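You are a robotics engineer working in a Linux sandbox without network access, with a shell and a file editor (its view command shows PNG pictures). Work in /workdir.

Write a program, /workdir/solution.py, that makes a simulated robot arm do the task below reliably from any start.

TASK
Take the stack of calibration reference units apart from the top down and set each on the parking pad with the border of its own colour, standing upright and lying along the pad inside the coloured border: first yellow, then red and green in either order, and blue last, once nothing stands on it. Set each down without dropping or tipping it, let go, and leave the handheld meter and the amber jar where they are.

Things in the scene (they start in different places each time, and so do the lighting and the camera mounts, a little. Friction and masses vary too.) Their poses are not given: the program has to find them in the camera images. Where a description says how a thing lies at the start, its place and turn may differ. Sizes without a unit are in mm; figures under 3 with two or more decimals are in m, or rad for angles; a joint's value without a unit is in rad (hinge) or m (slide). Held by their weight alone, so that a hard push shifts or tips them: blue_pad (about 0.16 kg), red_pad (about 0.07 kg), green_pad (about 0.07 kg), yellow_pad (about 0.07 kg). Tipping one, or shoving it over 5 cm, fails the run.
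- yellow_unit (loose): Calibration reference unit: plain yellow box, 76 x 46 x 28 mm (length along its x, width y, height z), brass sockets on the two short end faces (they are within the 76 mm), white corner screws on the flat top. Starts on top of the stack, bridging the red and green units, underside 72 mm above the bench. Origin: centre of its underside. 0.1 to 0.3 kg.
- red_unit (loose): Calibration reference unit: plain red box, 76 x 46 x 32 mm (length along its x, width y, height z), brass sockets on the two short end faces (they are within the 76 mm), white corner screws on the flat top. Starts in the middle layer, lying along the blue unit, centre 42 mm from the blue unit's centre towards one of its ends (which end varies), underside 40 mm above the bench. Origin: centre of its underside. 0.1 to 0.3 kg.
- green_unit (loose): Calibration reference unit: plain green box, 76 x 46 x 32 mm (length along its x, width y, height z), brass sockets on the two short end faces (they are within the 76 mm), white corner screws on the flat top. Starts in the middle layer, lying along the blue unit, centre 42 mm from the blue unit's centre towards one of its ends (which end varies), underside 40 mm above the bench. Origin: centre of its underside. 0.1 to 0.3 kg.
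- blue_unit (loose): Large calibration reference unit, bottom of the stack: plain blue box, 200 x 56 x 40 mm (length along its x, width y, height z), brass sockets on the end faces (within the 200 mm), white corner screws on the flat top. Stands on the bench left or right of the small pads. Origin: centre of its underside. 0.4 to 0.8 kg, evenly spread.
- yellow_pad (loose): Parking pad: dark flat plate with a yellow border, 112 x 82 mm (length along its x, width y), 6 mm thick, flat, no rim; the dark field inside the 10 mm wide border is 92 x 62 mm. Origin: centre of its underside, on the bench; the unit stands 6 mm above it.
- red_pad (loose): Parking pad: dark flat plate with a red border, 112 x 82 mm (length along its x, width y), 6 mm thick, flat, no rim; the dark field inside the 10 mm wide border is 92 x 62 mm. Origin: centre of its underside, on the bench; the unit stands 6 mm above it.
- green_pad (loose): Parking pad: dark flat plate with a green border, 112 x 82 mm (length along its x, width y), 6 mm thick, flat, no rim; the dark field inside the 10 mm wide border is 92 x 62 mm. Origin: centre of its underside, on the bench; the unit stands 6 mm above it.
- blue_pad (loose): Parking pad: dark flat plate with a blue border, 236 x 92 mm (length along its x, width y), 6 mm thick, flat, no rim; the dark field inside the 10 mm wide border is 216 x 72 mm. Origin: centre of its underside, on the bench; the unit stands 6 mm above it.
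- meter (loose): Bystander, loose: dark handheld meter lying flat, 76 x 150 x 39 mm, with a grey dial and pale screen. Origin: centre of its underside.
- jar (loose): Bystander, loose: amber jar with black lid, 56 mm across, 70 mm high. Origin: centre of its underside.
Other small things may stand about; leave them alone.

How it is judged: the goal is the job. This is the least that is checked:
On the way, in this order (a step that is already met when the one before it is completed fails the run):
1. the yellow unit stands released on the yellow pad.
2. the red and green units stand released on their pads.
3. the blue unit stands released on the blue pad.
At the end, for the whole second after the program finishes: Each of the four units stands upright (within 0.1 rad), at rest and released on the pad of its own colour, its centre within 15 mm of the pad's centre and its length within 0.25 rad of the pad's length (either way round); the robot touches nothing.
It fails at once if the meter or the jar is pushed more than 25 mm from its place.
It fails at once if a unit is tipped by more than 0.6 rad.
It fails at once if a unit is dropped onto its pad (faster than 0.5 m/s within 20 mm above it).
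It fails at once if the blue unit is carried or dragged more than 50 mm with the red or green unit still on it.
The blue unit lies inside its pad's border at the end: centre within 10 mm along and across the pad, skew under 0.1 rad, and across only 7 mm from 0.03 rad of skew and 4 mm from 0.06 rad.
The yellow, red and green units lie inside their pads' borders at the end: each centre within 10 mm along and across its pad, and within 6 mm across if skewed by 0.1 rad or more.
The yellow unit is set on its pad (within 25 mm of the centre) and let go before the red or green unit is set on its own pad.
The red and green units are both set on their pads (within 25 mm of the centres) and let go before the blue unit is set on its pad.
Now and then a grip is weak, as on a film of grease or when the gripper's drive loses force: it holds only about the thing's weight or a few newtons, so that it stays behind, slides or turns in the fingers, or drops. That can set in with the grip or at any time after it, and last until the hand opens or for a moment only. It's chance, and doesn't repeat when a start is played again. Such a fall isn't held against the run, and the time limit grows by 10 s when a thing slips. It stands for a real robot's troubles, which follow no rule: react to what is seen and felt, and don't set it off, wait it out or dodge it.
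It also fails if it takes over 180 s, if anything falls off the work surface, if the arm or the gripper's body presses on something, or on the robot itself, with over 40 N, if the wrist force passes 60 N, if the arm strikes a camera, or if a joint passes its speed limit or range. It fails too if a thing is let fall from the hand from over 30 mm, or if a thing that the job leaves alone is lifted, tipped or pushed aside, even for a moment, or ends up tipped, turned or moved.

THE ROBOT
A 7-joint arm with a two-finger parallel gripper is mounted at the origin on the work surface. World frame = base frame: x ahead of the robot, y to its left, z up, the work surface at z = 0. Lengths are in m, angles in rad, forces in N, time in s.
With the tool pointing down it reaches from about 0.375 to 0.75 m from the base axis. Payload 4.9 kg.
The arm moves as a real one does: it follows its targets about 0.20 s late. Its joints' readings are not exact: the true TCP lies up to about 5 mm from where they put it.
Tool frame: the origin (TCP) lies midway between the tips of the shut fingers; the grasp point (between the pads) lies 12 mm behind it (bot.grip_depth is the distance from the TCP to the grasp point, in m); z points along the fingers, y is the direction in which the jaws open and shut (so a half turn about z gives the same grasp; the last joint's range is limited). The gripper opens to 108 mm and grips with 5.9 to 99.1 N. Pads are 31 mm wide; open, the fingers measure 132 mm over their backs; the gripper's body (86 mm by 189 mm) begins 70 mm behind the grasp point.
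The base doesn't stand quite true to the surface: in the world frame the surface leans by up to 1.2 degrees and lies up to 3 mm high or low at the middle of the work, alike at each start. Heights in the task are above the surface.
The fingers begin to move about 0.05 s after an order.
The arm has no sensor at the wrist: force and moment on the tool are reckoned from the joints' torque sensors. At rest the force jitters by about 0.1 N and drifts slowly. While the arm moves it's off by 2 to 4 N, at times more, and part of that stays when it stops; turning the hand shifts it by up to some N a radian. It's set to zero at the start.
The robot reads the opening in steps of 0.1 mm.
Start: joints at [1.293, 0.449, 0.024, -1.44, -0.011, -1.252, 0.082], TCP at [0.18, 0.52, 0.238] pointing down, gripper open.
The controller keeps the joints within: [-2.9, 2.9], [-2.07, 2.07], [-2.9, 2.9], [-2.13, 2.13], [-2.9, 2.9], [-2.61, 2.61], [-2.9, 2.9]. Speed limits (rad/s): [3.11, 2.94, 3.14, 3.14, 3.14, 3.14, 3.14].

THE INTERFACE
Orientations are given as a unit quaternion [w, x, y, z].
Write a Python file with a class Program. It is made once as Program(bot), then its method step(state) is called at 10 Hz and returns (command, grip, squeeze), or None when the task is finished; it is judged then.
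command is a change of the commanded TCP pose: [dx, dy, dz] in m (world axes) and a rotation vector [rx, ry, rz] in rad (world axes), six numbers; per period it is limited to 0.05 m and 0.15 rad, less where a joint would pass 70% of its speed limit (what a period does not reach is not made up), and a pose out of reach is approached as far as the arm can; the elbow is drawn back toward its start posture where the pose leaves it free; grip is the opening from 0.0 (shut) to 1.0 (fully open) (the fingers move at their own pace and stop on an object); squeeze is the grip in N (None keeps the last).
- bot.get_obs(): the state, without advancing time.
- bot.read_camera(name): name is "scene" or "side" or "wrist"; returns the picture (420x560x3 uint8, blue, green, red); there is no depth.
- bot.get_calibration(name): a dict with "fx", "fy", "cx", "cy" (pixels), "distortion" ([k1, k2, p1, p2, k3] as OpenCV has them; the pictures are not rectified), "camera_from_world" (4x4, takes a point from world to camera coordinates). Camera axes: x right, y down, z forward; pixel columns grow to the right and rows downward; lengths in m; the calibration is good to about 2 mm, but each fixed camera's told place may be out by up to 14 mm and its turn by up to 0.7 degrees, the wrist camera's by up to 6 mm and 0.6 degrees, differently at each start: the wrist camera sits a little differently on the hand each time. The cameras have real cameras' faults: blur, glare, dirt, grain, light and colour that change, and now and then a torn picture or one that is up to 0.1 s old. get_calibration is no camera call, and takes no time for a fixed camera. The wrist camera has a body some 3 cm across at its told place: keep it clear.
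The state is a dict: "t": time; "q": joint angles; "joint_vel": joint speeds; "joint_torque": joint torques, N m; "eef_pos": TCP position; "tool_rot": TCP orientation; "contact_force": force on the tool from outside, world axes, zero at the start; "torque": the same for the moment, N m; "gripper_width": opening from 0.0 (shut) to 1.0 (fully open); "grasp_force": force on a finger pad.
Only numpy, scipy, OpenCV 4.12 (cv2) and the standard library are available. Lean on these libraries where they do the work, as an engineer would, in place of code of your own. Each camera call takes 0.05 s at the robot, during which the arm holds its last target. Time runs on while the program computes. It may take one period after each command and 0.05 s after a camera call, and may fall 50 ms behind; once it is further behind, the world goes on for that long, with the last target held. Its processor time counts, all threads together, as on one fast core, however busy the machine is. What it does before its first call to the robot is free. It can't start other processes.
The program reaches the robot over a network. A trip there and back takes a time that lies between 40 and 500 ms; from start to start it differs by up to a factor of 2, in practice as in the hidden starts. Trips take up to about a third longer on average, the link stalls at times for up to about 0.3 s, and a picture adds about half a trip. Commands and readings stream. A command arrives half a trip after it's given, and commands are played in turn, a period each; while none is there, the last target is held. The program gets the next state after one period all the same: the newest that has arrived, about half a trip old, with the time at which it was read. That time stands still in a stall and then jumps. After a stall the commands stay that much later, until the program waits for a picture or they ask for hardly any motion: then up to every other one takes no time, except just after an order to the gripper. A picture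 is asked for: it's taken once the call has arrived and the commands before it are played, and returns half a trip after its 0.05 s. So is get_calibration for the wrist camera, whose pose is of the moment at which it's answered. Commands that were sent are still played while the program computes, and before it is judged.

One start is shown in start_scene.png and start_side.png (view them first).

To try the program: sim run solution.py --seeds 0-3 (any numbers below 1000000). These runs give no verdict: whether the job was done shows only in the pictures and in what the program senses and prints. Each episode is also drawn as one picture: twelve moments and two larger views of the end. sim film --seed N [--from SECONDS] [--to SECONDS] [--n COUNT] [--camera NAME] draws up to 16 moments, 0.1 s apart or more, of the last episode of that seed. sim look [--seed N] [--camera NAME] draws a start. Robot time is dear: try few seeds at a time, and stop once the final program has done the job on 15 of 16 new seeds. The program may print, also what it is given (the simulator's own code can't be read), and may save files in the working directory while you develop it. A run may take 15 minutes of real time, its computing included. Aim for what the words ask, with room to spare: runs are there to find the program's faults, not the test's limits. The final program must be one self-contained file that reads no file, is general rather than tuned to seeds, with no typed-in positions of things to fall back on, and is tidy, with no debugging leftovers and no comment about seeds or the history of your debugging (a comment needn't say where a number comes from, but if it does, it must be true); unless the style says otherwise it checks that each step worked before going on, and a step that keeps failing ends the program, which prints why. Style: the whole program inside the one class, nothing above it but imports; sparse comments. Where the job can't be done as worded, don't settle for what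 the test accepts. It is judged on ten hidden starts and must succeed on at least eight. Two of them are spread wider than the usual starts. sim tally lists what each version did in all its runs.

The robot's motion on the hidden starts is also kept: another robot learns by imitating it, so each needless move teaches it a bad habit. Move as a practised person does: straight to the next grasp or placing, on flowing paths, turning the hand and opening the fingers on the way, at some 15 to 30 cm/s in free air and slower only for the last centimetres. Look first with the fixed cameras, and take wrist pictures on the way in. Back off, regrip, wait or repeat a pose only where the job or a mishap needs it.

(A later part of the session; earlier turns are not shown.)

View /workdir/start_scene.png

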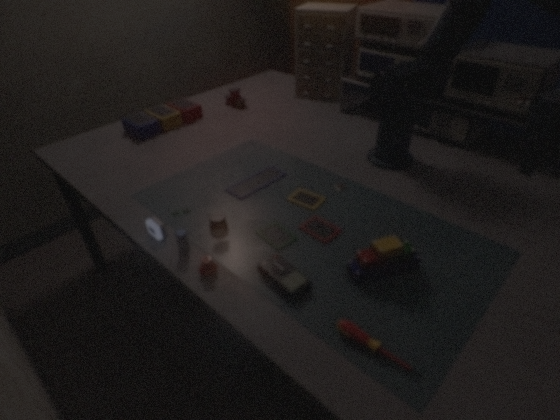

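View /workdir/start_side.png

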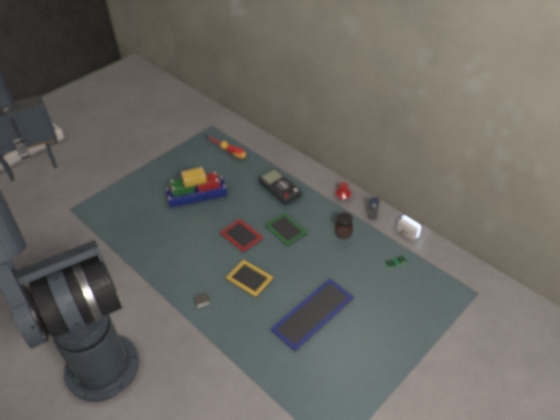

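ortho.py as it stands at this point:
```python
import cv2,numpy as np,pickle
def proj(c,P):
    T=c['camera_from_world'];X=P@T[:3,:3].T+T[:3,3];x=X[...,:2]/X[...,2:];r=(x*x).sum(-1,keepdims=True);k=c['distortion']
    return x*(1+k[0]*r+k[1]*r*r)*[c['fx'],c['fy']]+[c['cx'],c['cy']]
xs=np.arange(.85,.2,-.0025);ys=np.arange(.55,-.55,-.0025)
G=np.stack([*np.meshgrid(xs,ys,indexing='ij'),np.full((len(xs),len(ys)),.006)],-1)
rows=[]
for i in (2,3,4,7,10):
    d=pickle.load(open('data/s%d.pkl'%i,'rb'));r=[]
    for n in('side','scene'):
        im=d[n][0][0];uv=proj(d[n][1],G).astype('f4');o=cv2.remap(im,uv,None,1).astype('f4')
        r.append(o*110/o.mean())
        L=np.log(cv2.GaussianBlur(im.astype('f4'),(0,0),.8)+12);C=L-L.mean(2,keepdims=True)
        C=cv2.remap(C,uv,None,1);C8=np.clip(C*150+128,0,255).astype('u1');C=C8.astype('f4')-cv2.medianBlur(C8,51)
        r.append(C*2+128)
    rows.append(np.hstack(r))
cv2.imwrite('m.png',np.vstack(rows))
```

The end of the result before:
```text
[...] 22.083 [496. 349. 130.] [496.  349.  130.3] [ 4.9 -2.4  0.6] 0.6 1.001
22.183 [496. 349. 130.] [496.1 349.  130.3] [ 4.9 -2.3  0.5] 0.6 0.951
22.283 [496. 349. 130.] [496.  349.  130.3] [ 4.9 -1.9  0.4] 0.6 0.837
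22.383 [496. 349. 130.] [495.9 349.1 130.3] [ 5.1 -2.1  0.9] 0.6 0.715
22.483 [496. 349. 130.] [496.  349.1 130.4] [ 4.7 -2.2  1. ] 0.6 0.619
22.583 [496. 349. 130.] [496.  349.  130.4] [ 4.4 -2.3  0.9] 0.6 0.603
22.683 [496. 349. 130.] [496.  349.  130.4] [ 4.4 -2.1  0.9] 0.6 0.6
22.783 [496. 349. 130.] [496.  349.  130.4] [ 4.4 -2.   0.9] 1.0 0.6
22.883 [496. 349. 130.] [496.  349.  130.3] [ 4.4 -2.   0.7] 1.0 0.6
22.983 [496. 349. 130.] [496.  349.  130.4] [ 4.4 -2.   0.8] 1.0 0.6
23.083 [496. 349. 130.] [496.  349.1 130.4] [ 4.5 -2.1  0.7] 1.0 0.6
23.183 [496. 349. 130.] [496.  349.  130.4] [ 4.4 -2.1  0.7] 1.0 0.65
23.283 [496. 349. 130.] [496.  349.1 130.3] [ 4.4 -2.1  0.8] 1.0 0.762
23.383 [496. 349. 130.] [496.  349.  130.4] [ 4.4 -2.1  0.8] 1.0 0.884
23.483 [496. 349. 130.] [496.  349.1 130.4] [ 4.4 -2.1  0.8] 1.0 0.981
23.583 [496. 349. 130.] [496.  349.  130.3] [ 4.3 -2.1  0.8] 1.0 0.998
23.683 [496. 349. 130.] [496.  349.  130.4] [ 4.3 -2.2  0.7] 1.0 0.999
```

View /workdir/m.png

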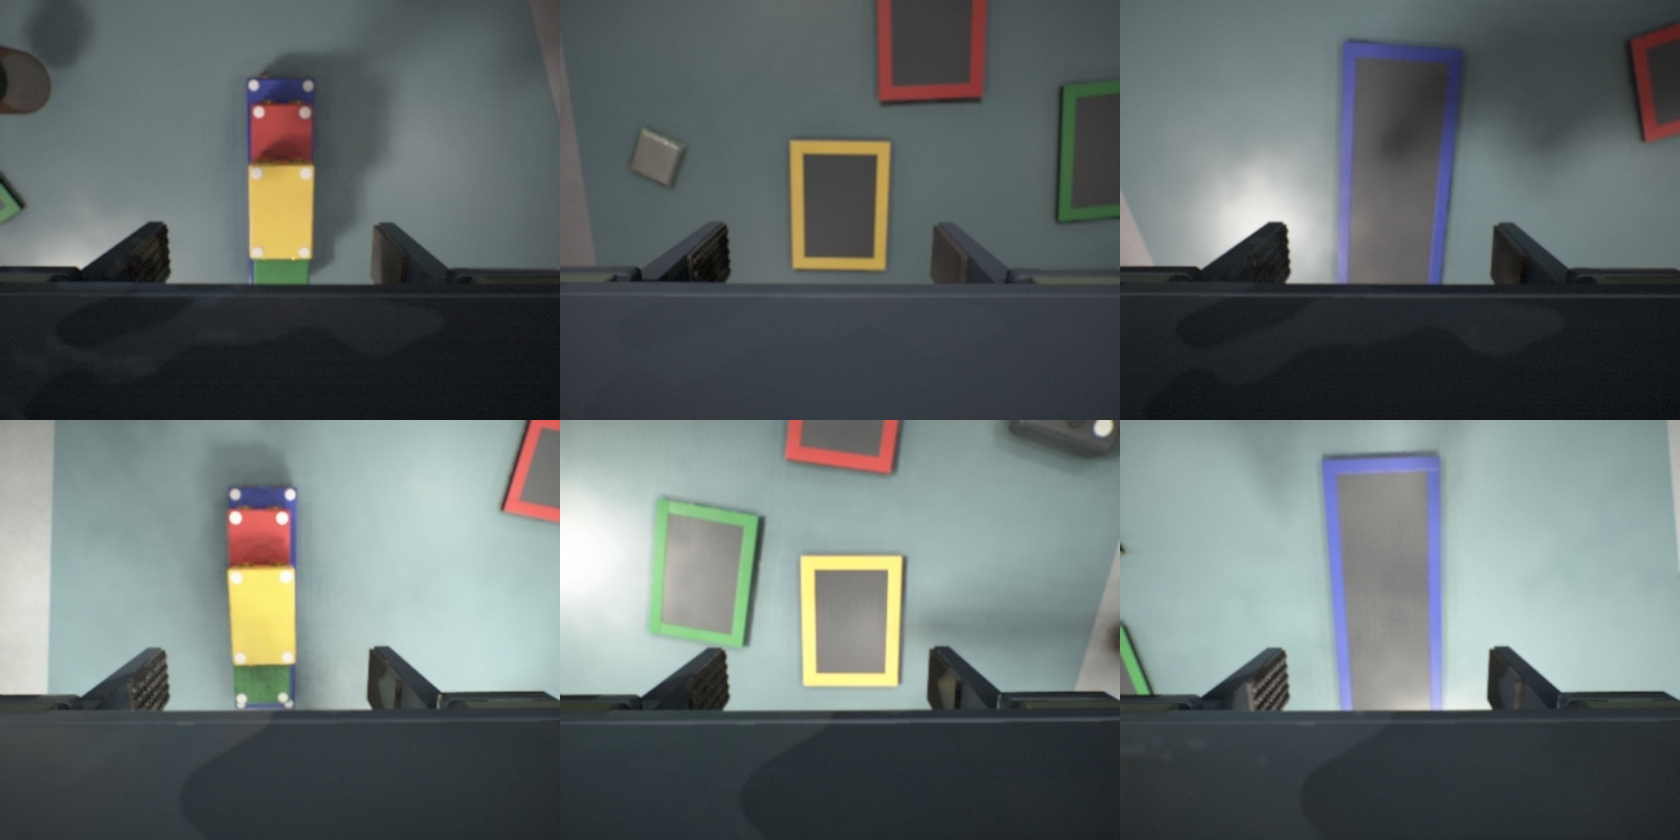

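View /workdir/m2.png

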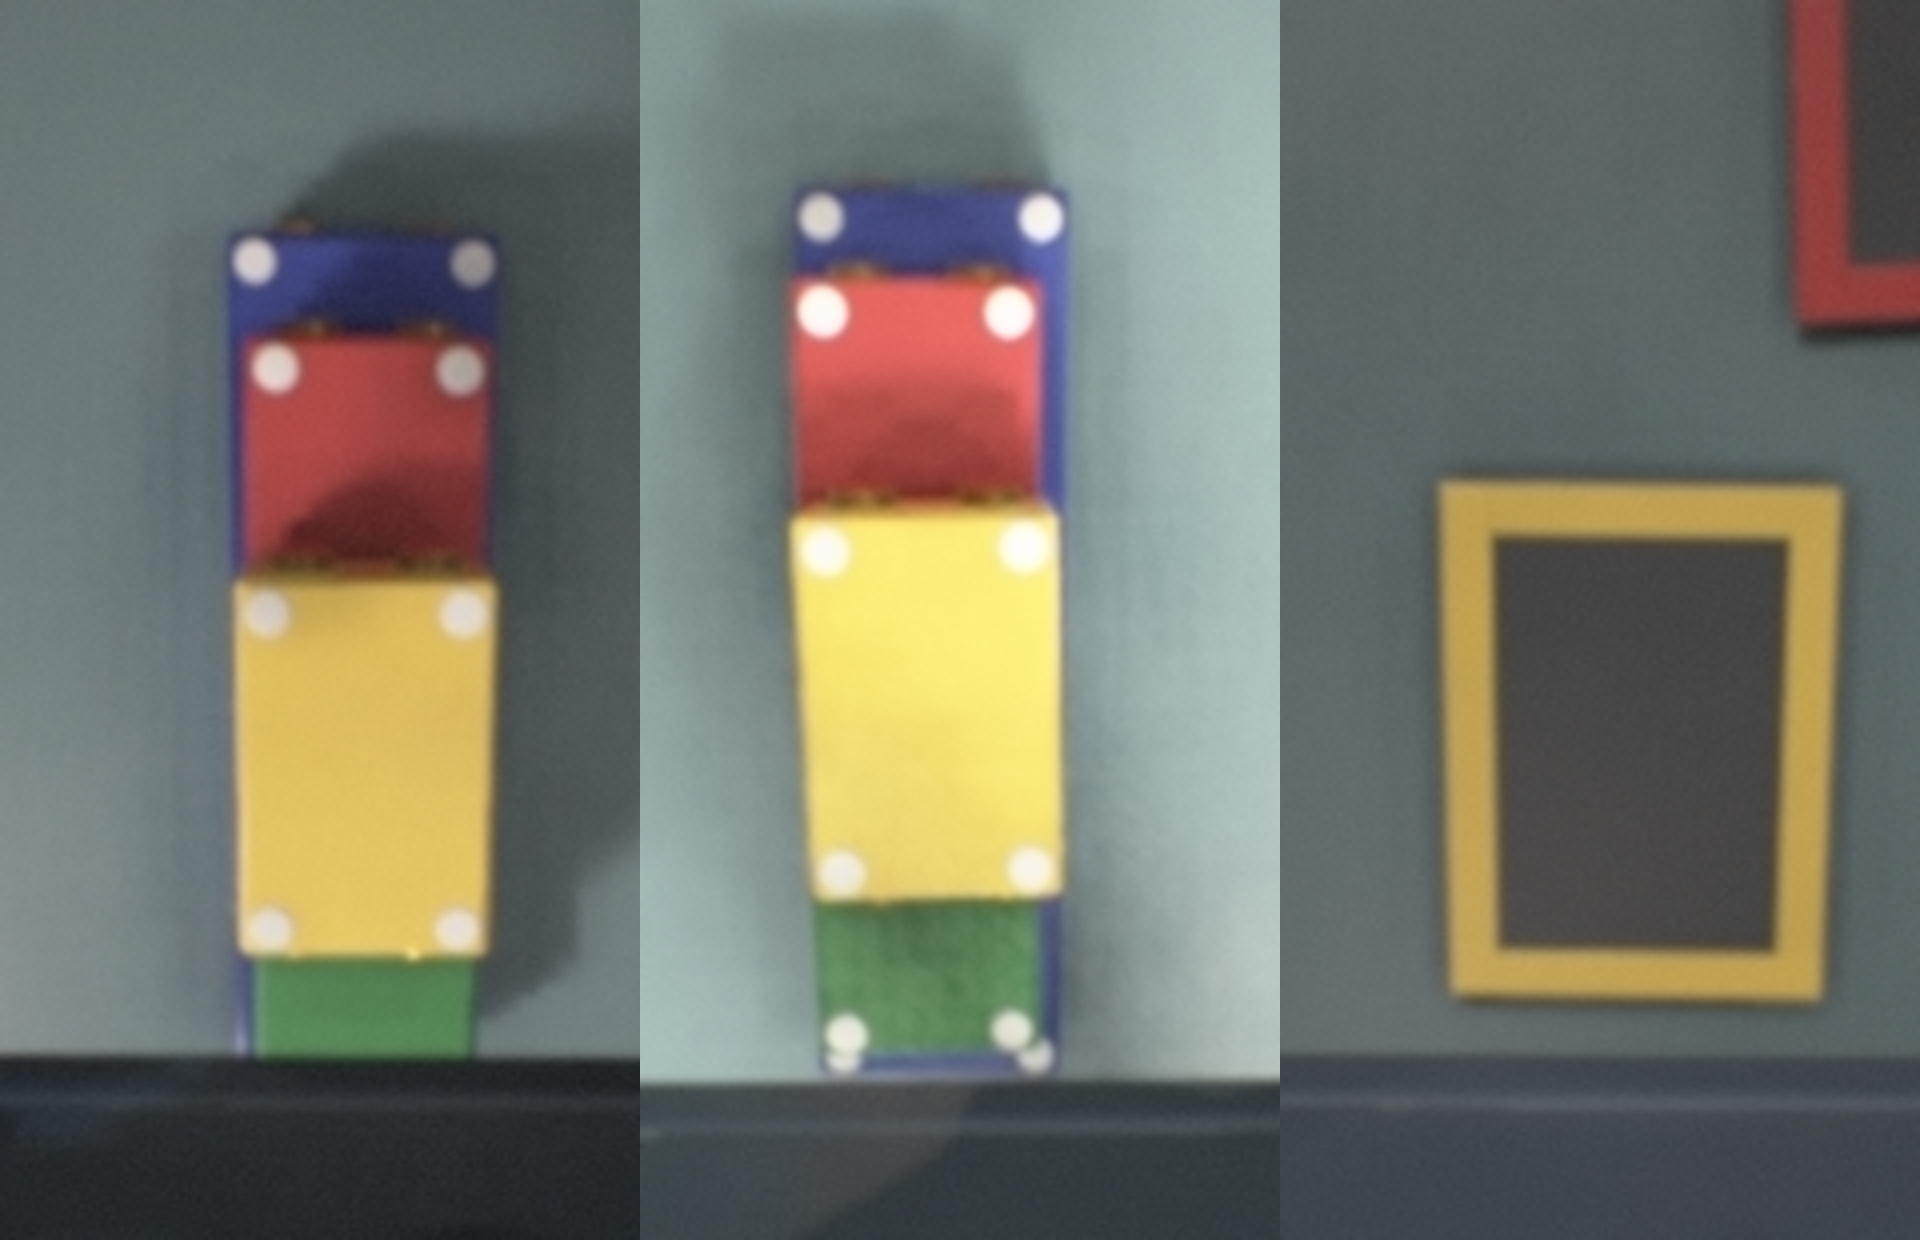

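```bash
cd /workdir; cat > per.py <<'E'
import itertools

import cv2
import numpy as np
from scipy.optimize import least_squares
from scipy.spatial.transform import Rotation as Rot
from scipy.stats import qmc


class Program:
    UNIT = {'yellow': (.076, .046, .028), 'red': (.076, .046, .032),
            'green': (.076, .046, .032), 'blue': (.200, .056, .040)}
    PAD = {'yellow': (.112, .082), 'red': (.112, .082), 'green': (.112, .082), 'blue': (.236, .092)}
    PAD_TOP, BORDER = .006, .010
    SCREW_INSET, SCREW_RADIUS = (.008, .006), .004
    HUE = {'red': -.05, 'yellow': .8, 'green': 2.0, 'blue': -2.2}
    CELL = .005
    FING = [.066, .0165, .054, .0155, .043, -.081]

    def __init__(self):
        self.spread = qmc.Sobol(6, scramble=False).random_base2(11) * 2 - 1
        self.lens = {}

    @staticmethod
    def pose(p=(0, 0, 0), rotvec=(0, 0, 0)):
        T = np.zeros(np.shape(p)[:-1] + (4, 4))
        T[..., :3, :3], T[..., :3, 3], T[..., 3, 3] = Rot.from_rotvec(rotvec).as_matrix(), p, 1
        return T

    @staticmethod
    def project(view, T, points):
        M = (view['P'] @ T).astype('f4')
        x = M[..., :3] @ points.T.astype('f4') + M[..., 3:]
        return np.ascontiguousarray((x[..., :2, :] / np.maximum(x[..., 2:, :], .02)).swapaxes(-1, -2))

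    @staticmethod
    def box(size):
        return np.array(list(itertools.product((-.5, .5), (-.5, .5), (0, 1)))) * size

    def view(self, img, cal, camera_from_world):
        K = np.array([[cal['fx'], 0, cal['cx']], [0, cal['fy'], cal['cy']], [0, 0, 1]])
        return {'img': cv2.undistort(img, K, cal['distortion']), 'P': K @ camera_from_world[:3],
                'eye': np.linalg.inv(camera_from_world)[:, 3], 'clear': np.ones(img.shape[:2], 'u1')}

    def paint(self, canvas, view, T, points, value):
        hull = cv2.convexHull((self.project(view, T, points) * 16).astype('i4'))
        cv2.fillConvexPoly(canvas, hull, value, shift=4)

    @staticmethod
    def tint(img, colour):
        b, g, r = cv2.split(img.astype('f4'))
        if colour == 'yellow':
            return np.minimum(r, g) - b
        own, *rest = {'red': (r, g, b), 'green': (g, r, b), 'blue': (b, r, g)}[colour]
        return own - np.maximum(*rest)

    @staticmethod
    def line(a, b, outward, n):
        return np.c_[np.linspace(a, b, n), np.tile(outward, (n, 1))]

    def pad_edges(self, colour):
        edges = []
        for inset, out in ((0, 1), (self.BORDER, -1)):
            x, y = np.array(self.PAD[colour]) / 2 - inset
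            for s in (-1, 1):
                edges.append(self.line((.003 - x, s * y, 0), (x - .003, s * y, 0), (0, s * out, 0), 20))
                edges.append(self.line((s * x, .003 - y, 0), (s * x, y - .003, 0), (s * out, 0, 0), 10))
        return np.vstack(edges)

    def unit_edges(self, colour, view, T):
        x, y, h = np.array(self.UNIT[colour]) * (.5, .5, 1)
        eye = np.linalg.solve(T, view['eye'])
        a = np.linspace(0, 2 * np.pi, 10, endpoint=False)
        ring = np.c_[np.cos(a), np.sin(a), 0 * a]
        edges = []
        for s in (-1, 1):
            z = 0 if s * eye[1] > y else h
            edges.append(self.line((.005 - x, s * y, z), (x - .005, s * y, z), (0, s, 0), 24))
            for e in (-1, 1):
                screw = (e * (x - self.SCREW_INSET[0]), s * (y - self.SCREW_INSET[1]), h)
                edges.append(np.c_[screw + self.SCREW_RADIUS * ring, -ring])
        return np.vstack(edges)

    def finger_edges(self):
        back, front, inner, half, bx, bz = self.FING
        edges = [self.line((bx, -.02, bz), (bx, .025, bz), (1, 0, 0), 10)]
        for s in (-1, 1):
            edges += [self.line((front, s * back, -.003), (front, s * back, -.045), (0, s, 0), 16),
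                      self.line((front, s * .060, 0), (front, s * .064, 0), (1, 0, 0), 5),
                      self.line((.012, s * inner, 0), (-.008, s * inner, 0), (0, -s, 0), 12)]
        return np.vstack(edges)

    def fit(self, view, feature, edges, T, span):
        """Pose near T that lays the edges (point, outward normal) on the falling slopes of feature."""
        points, span = edges[:, :3], np.array(span)
        clear = cv2.erode(view['clear'], np.ones((5, 5)), borderValue=0).astype('f4')

        def sample(img, px):
            return cv2.remap(img, px, None, cv2.INTER_LINEAR)

        def slopes(blur):
            weight = view['clear'].astype('f4')
            smooth = cv2.GaussianBlur(feature * weight, (0, 0), blur) / (cv2.GaussianBlur(weight, (0, 0), blur) + 1e-3)
            return cv2.merge([cv2.Sobel(smooth, -1, *d, scale=-blur / 8) * clear for d in ((1, 0), (0, 1))])

        def normals():
            along = self.project(view, T, points + .001 * np.cross(edges[:, 3:], (0, 0, 1))) - px
            n = along[:, ::-1] * np.float32((1, -1))
            n *= np.sign((n * (self.project(view, T, points + .001 * edges[:, 3:]) - px)).sum(1, keepdims=True))
            return n / (np.linalg.norm(n, axis=1, keepdims=True) + 1e-9)

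        start = T
        for blur, steps in ((2.5, self.spread * span), (1.5, self.spread[:512] * span / 4)):
            px = self.project(view, T, points)
            tries = T @ self.pose(steps[:, :3], steps[:, 3:])
            slope = np.einsum('tpk,pk->tp', sample(slopes(blur), self.project(view, tries, points)), normals())
            T = tries[np.sqrt(np.maximum(slope, 0) + 1).sum(1).argmax()]
        grad = slopes(1.)
        for reach in (4, 3, 2):
            px, offsets = self.project(view, T, points), np.arange(-reach, reach + .1, .125, dtype='f4')
            n = normals()
            slope = np.einsum('psk,pk->ps', sample(grad, px[:, None] + offsets[:, None] * n[:, None]), n)
            peak = slope.max(1)
            weight = np.maximum(slope - .6 * peak[:, None], 0)
            shift = weight @ offsets / (weight.sum(1) + 1e-9)
            seen = sample(clear, px[None])[0] > .99
            found = seen & (peak > max(1., .2 * np.percentile(peak, 90))) & (peak > slope[:, [0, -1]].max(1))
            nudges = np.diag(span) / 20
            J = np.einsum('dpk,pk->pd', self.project(view, T @ self.pose(nudges[:, :3], nudges[:, 3:]), points) - px, n) * 20
            moved = np.linalg.solve(start, T)
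            prior = np.r_[moved[:3, 3], Rot.from_matrix(moved[:3, :3]).as_rotvec()] / span
            A, b = np.vstack([J[found], 2 * np.eye(6)]), np.r_[shift[found], -2 * prior]
            result = least_squares(lambda x: A @ x - b, np.zeros(6), lambda x: A.copy(), loss='soft_l1', f_scale=.5, max_nfev=8)
            step = result.x * span
            T = T @ self.pose(step[:3], step[3:])
        self.dbg=(px,seen,found,shift-J@result.x)
        return T, (abs(result.fun[:-6]) < 1).sum() / max(seen.sum(), 30)
E
cat > tf.py <<'E'
from per import *
import pickle
np.set_printoptions(precision=2,suppress=True,linewidth=170)
p=Program()
def tool(o): return p.pose(o['eef_pos'],Rot.from_quat(o['tool_rot'],scalar_first=True).as_rotvec())
def show(v,dbg,im=None,k=3):
    if im is None: im=cv2.resize(v['img'],None,fx=k,fy=k,interpolation=2)
    for q,s,f,r in zip(*dbg):
        if s: cv2.circle(im,tuple(((q+.5)*k-.5).round().astype(int)),2,(0,255,0) if f and abs(r)<1 else (255,0,255),-1)
    return im
if __name__=='__main__':
  out=[];R=[]
  for i in range(12):
    d=pickle.load(open('data/s%d.pkl'%i,'rb'));cal=d['wrist'][1];H=cal['camera_from_world']@tool(d['obs'])
    for im in d['wrist'][0]:
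        v=p.view(im,cal,H)
        T,q=p.fit(v,-v['img'].mean(2,dtype='f4'),p.finger_edges(),np.eye(4),[.007,.007,.006,.012,.012,.012])
        r=p.dbg[3];R.append(r)
        print(i,T[:3,3]*1000,Rot.from_matrix(T[:3,:3]).as_rotvec()*1000,round(q,2))
    out.append(show(v,p.dbg)[600:1000,150:1450])
  print(np.median(R,0))
  cv2.imwrite('m.png',np.vstack(out[:4]))
E
python3 tf.py
```

View /workdir/m.png

```text
0 [-5.4   1.96 -3.14] [26.49 -0.8  -0.6 ] 0.51
0 [-5.41  1.99 -3.09] [27.16 -0.97 -0.44] 0.53
1 [-5.07 -4.02 -1.14] [ 8.24 -5.74 -3.94] 0.68
1 [-5.09 -4.04 -1.08] [ 9.47 -5.21 -3.73] 0.63
2 [-6.73  1.2   0.82] [-3.49 -4.13  1.37] 0.57
2 [-6.59  1.1   0.4 ] [-10.59  -2.43  -0.69] 0.55
3 [-2.29  0.18 -2.72] [ 6.26 -5.5  -1.51] 0.61
3 [-2.22  0.15 -2.87] [ 4.64 -4.49 -2.03] 0.62
4 [-1.18  0.12  3.61] [ 3.27 -2.77 -6.44] 0.58
4 [-1.15  0.14  3.53] [ 2.63 -2.48 -6.55] 0.57
5 [2.27 1.31 1.26] [-13.72  -1.54  -1.88] 0.57
5 [2.18 1.34 1.56] [-9.17 -2.21 -0.77] 0.57
6 [-2.96  1.88 -4.53] [ 5.08 -6.16 -4.41] 0.59
6 [-2.99  1.85 -4.43] [ 7.17 -6.96 -4.05] 0.59
7 [-2.99 -1.3  -1.85] [ 1.51 -4.83 -8.28] 0.66
7 [-2.96 -1.27 -1.91] [ 1.2  -4.62 -8.32] 0.64
8 [-4.07 -1.82 -1.02] [ 1.62 -5.16  2.97] 0.53
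8 [-4.09 -1.8  -0.95] [ 2.09 -5.86  3.2 ] 0.54
9 [-2.01  2.28 -1.68] [-3.83 -1.94 -3.94] 0.49
9 [-2.03  2.26 -1.59] [-4.62 -1.98 -4.23] 0.47
10 [-5.93 -3.98  3.03] [12.22 -5.22 -3.19] 0.58
10 [-5.93 -3.98  3.01] [12.06 -5.2  -3.23] 0.58
11 [-7.15  2.25  1.67] [-0.34 -4.12  0.91] 0.63
11 [-7.05  2.25  1.39] [-2.83 -3.09  0.22] 0.61
[ 0.18 -0.03  0.12 -0.26  0.91 -0.65 -0.73  0.01  1.12  0.1  -1.56 -1.54 -1.55 -1.54 -1.53 -1.47 -1.43 -1.4  -1.32 -1.26 -1.19 -0.97 -1.05 -0.83 -0.76 -0.63  0.08  0.08
  0.07 -0.02 -0.4  -0.14 -0.43 -0.86 -0.19 -0.37 -0.9  -0.3  -0.29 -0.88 -0.44 -0.29 -0.81 -1.34 -1.39 -1.32 -1.25 -1.16 -1.01 -0.92 -0.9  -0.71 -0.52 -0.43 -0.39 -0.22
 -0.09 -0.02  0.15  0.05  0.03  0.04  0.02 -0.12 -0.75 -0.81 -0.74 -0.72 -0.75 -0.78 -0.79 -0.67 -0.68 -0.69 -0.74 -0.73]
```

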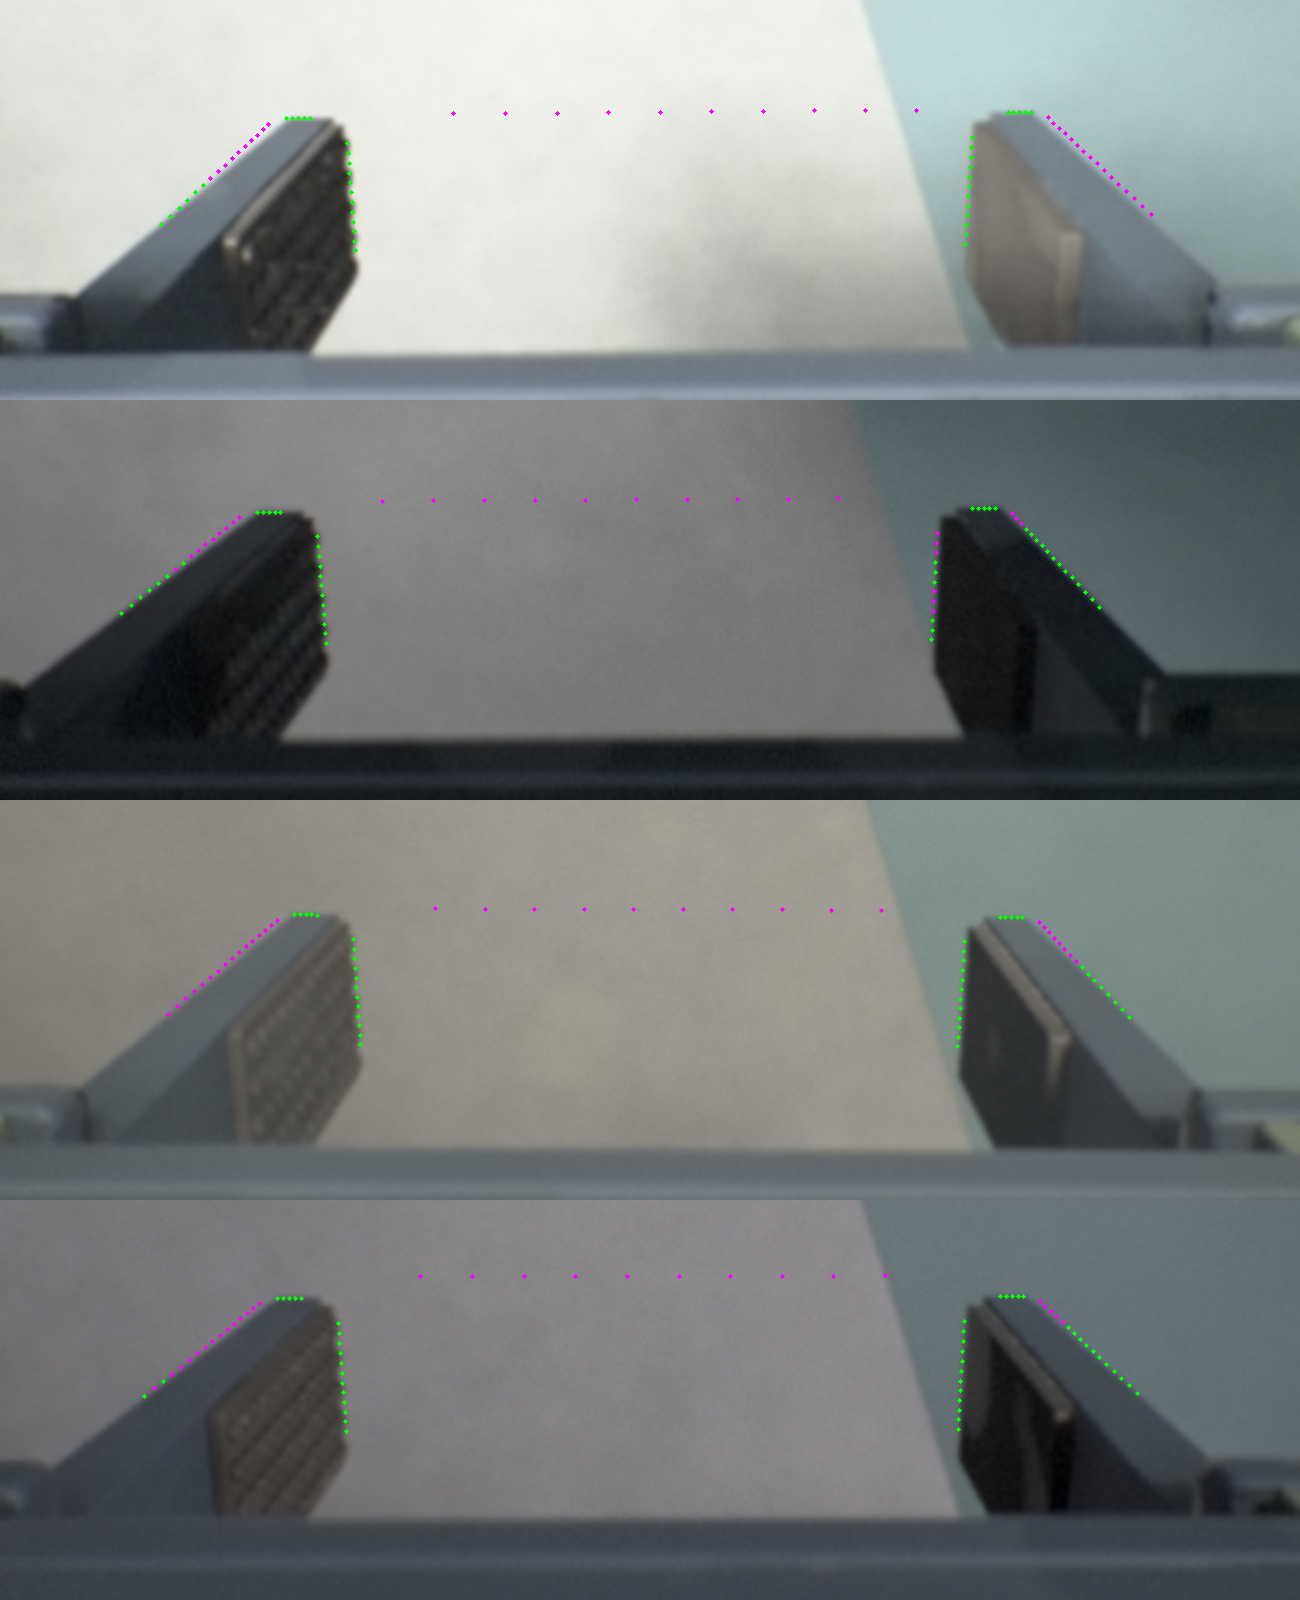

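```bash
cd /workdir; python3 - <<'E'
s=open('per.py').read()
a=s.index("        back, front, inner");b=s.index("        return np.vstack(edges)\n\n    def fit")
s=s[:a]+'''        back, front, back2, front2, bx, bz = self.FING
        edges = [self.line((bx, -.015, bz), (bx, .025, bz), (1, 0, 0), 10)]
        for s in (-1, 1):
            edges += [self.line((front, s * back, -.003), (front2, s * back2, -.045), (0, s, 0), 16),
                      self.line((front, s * .059, 0), (front, s * .063, 0), (1, 0, 0), 5),
                      self.line((.010, s * .054, 0), (-.010, s * .054, 0), (0, -s, 0), 12),
                      self.line((.001 - front, s * .054, -.003), (.001 - front, s * .054, -.012), (0, -s, 0), 5)]
'''+s[b:]
s=s.replace("[.066, .0165, .054, .0155, .043, -.081]","[.0645, .014, .0645, .014, .043, -.138]")
open('per.py','w').write(s)
E
cat > tg.py <<'E'
from tf import *
V=[]
for i in range(12):
    d=pickle.load(open('data/s%d.pkl'%i,'rb'));cal=d['wrist'][1];H=cal['camera_from_world']@tool(d['obs'])
    V.append(p.view(d['wrist'][0][0],cal,H))
for it in range(4):
    O=[]
    for v in V:
        T,q=p.fit(v,-v['img'].mean(2,dtype='f4'),p.finger_edges(),np.eye(4),[.008,.007,.006,.01,.01,.01])
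        e=p.finger_edges();px=p.project(v,T,e[:,:3]).astype(float)
        t=p.project(v,T,e[:,:3]+.001*p.tan(e))-px if 0 else None
        O.append((v,T,q,p.dbg))
    def res(g):
        old=p.FING;e0=p.finger_edges();p.FING=[*g[:5]/1000,old[5]];e=p.finger_edges();p.FING=old;r=[]
        for v,T,q,dbg in O:
            px=p.project(v,T,e0[:,:3]);t=np.gradient(px,axis=0);n=t[:,::-1]*[1,-1];n/=np.linalg.norm(n,axis=1,keepdims=True)
            n*=np.sign((n*(p.project(v,T,e0[:,:3]+.001*e0[:,3:])-px)).sum(1,keepdims=True))
            ok=dbg[2]&(np.linalg.norm(t,axis=1)<25)&(np.linalg.norm(np.gradient(t,axis=0),axis=1)<1)
            r.append((dbg[3]-((p.project(v,T,e[:,:3])-px)*n).sum(1))[ok])
        return np.r_[np.concatenate(r),(g[3]-g[1])*20]
    g=least_squares(res,np.array(p.FING[:5])*1000,diff_step=1e-3,loss='soft_l1').x;p.FING=[*g/1000,p.FING[5]];print(g,np.round([o[2] for o in O],2))
for v,T,q,dbg in O: print(T[:3,3]*1000,Rot.from_matrix(T[:3,:3]).as_rotvec()*1000)
print(np.median([o[3][3] for o in O],0))
cv2.imwrite('m.png',np.vstack([show(o[0],o[3])[600:1000,150:1450] for o in O[:3]]))
E
python3 - <<'E'
s=open('/workdir/per.py').read()
# explicit tangents
s=s.replace("return np.c_[np.linspace(a, b, n), np.tile(outward, (n, 1))]","return np.c_[np.linspace(a, b, n), np.tile(np.r_[outward, np.subtract(b, a) / np.linalg.norm(np.subtract(b, a))], (n, 1))]")
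s=s.replace("ring, -ring])","ring, -ring, np.cross(ring, (0, 0, 1))])").replace("np.cross(edges[:, 3:], (0, 0, 1))","edges[:, 6:]").replace(".001 * edges[:, 3:])",".001 * edges[:, 3:6])")
open('/workdir/per.py','w').write(s)
E
sed -i 's/e0\[:,3:\]/e0[:,3:6]/' tg.py; python3 tg.py
```

View /workdir/m.png

```text
[64.05 13.94 65.14 13.93 43.  ] [0.83 0.84 0.77 0.77 0.83 0.8  0.85 0.77 0.86 0.84 0.84 0.86]
[64.   13.89 65.34 13.88 43.  ] [0.85 0.86 0.78 0.8  0.85 0.85 0.77 0.83 0.86 0.86 0.87 0.86]
[64.03 13.86 65.41 13.85 43.  ] [0.85 0.85 0.78 0.8  0.85 0.85 0.77 0.83 0.86 0.86 0.87 0.86]
[64.04 13.84 65.43 13.84 43.  ] [0.84 0.85 0.78 0.8  0.85 0.85 0.77 0.83 0.86 0.86 0.87 0.85]
[-2.8   1.79 -3.19] [11.82 -7.61 -7.04]
[-1.94 -3.81 -2.61] [ 6.05 -5.72 -5.7 ]
[-3.72  1.37 -0.34] [-0.02 -4.59  2.19]
[ 0.88  0.28 -4.16] [ 8.09 -0.01 -2.26]
[1.7  0.29 2.81] [ 8.63 -4.56 -6.62]
[5.11 1.74 0.66] [2.25 3.06 0.8 ]
[ 0.18  1.99 -5.91] [ 6.72 -2.05 -5.59]
[ 0.15 -1.2  -3.2 ] [ 1.69 -2.57 -8.37]
[-1.21 -1.5  -2.35] [  0.39 -19.1    1.21]
[ 1.08  2.82 -2.96] [ 4.57  5.96 -2.04]
[-2.72 -3.71  1.38] [ 9.98 -0.32 -5.15]
[-4.54  2.47  0.92] [  0.25 -23.44  -0.35]
[ 0.39  0.34  0.21  0.19  0.13  0.13 -0.14 -0.12 -0.14 -0.03 -0.33 -0.25 -0.25 -0.24 -0.22 -0.16 -0.14 -0.12 -0.11 -0.08 -0.07 -0.03  0.01  0.04  0.05  0.05  0.11  0.15
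  0.19  0.19  0.07  0.01  0.18 -0.56 -0.08  0.23 -0.51 -0.21  0.22 -0.5  -0.32  0.24 -0.44  1.43  1.63  1.71  1.7   1.69  0.11  0.14  0.17  0.17  0.13  0.16  0.14  0.13
  0.11  0.11  0.1   0.09  0.1   0.08  0.09  0.08 -0.09 -0.12 -0.1  -0.13 -0.12  0.02 -0.02  0.02  0.12  0.09  0.06  0.06  0.03  0.13  0.2   0.22  0.13  1.32  1.7   1.78
  1.8   1.81]
```

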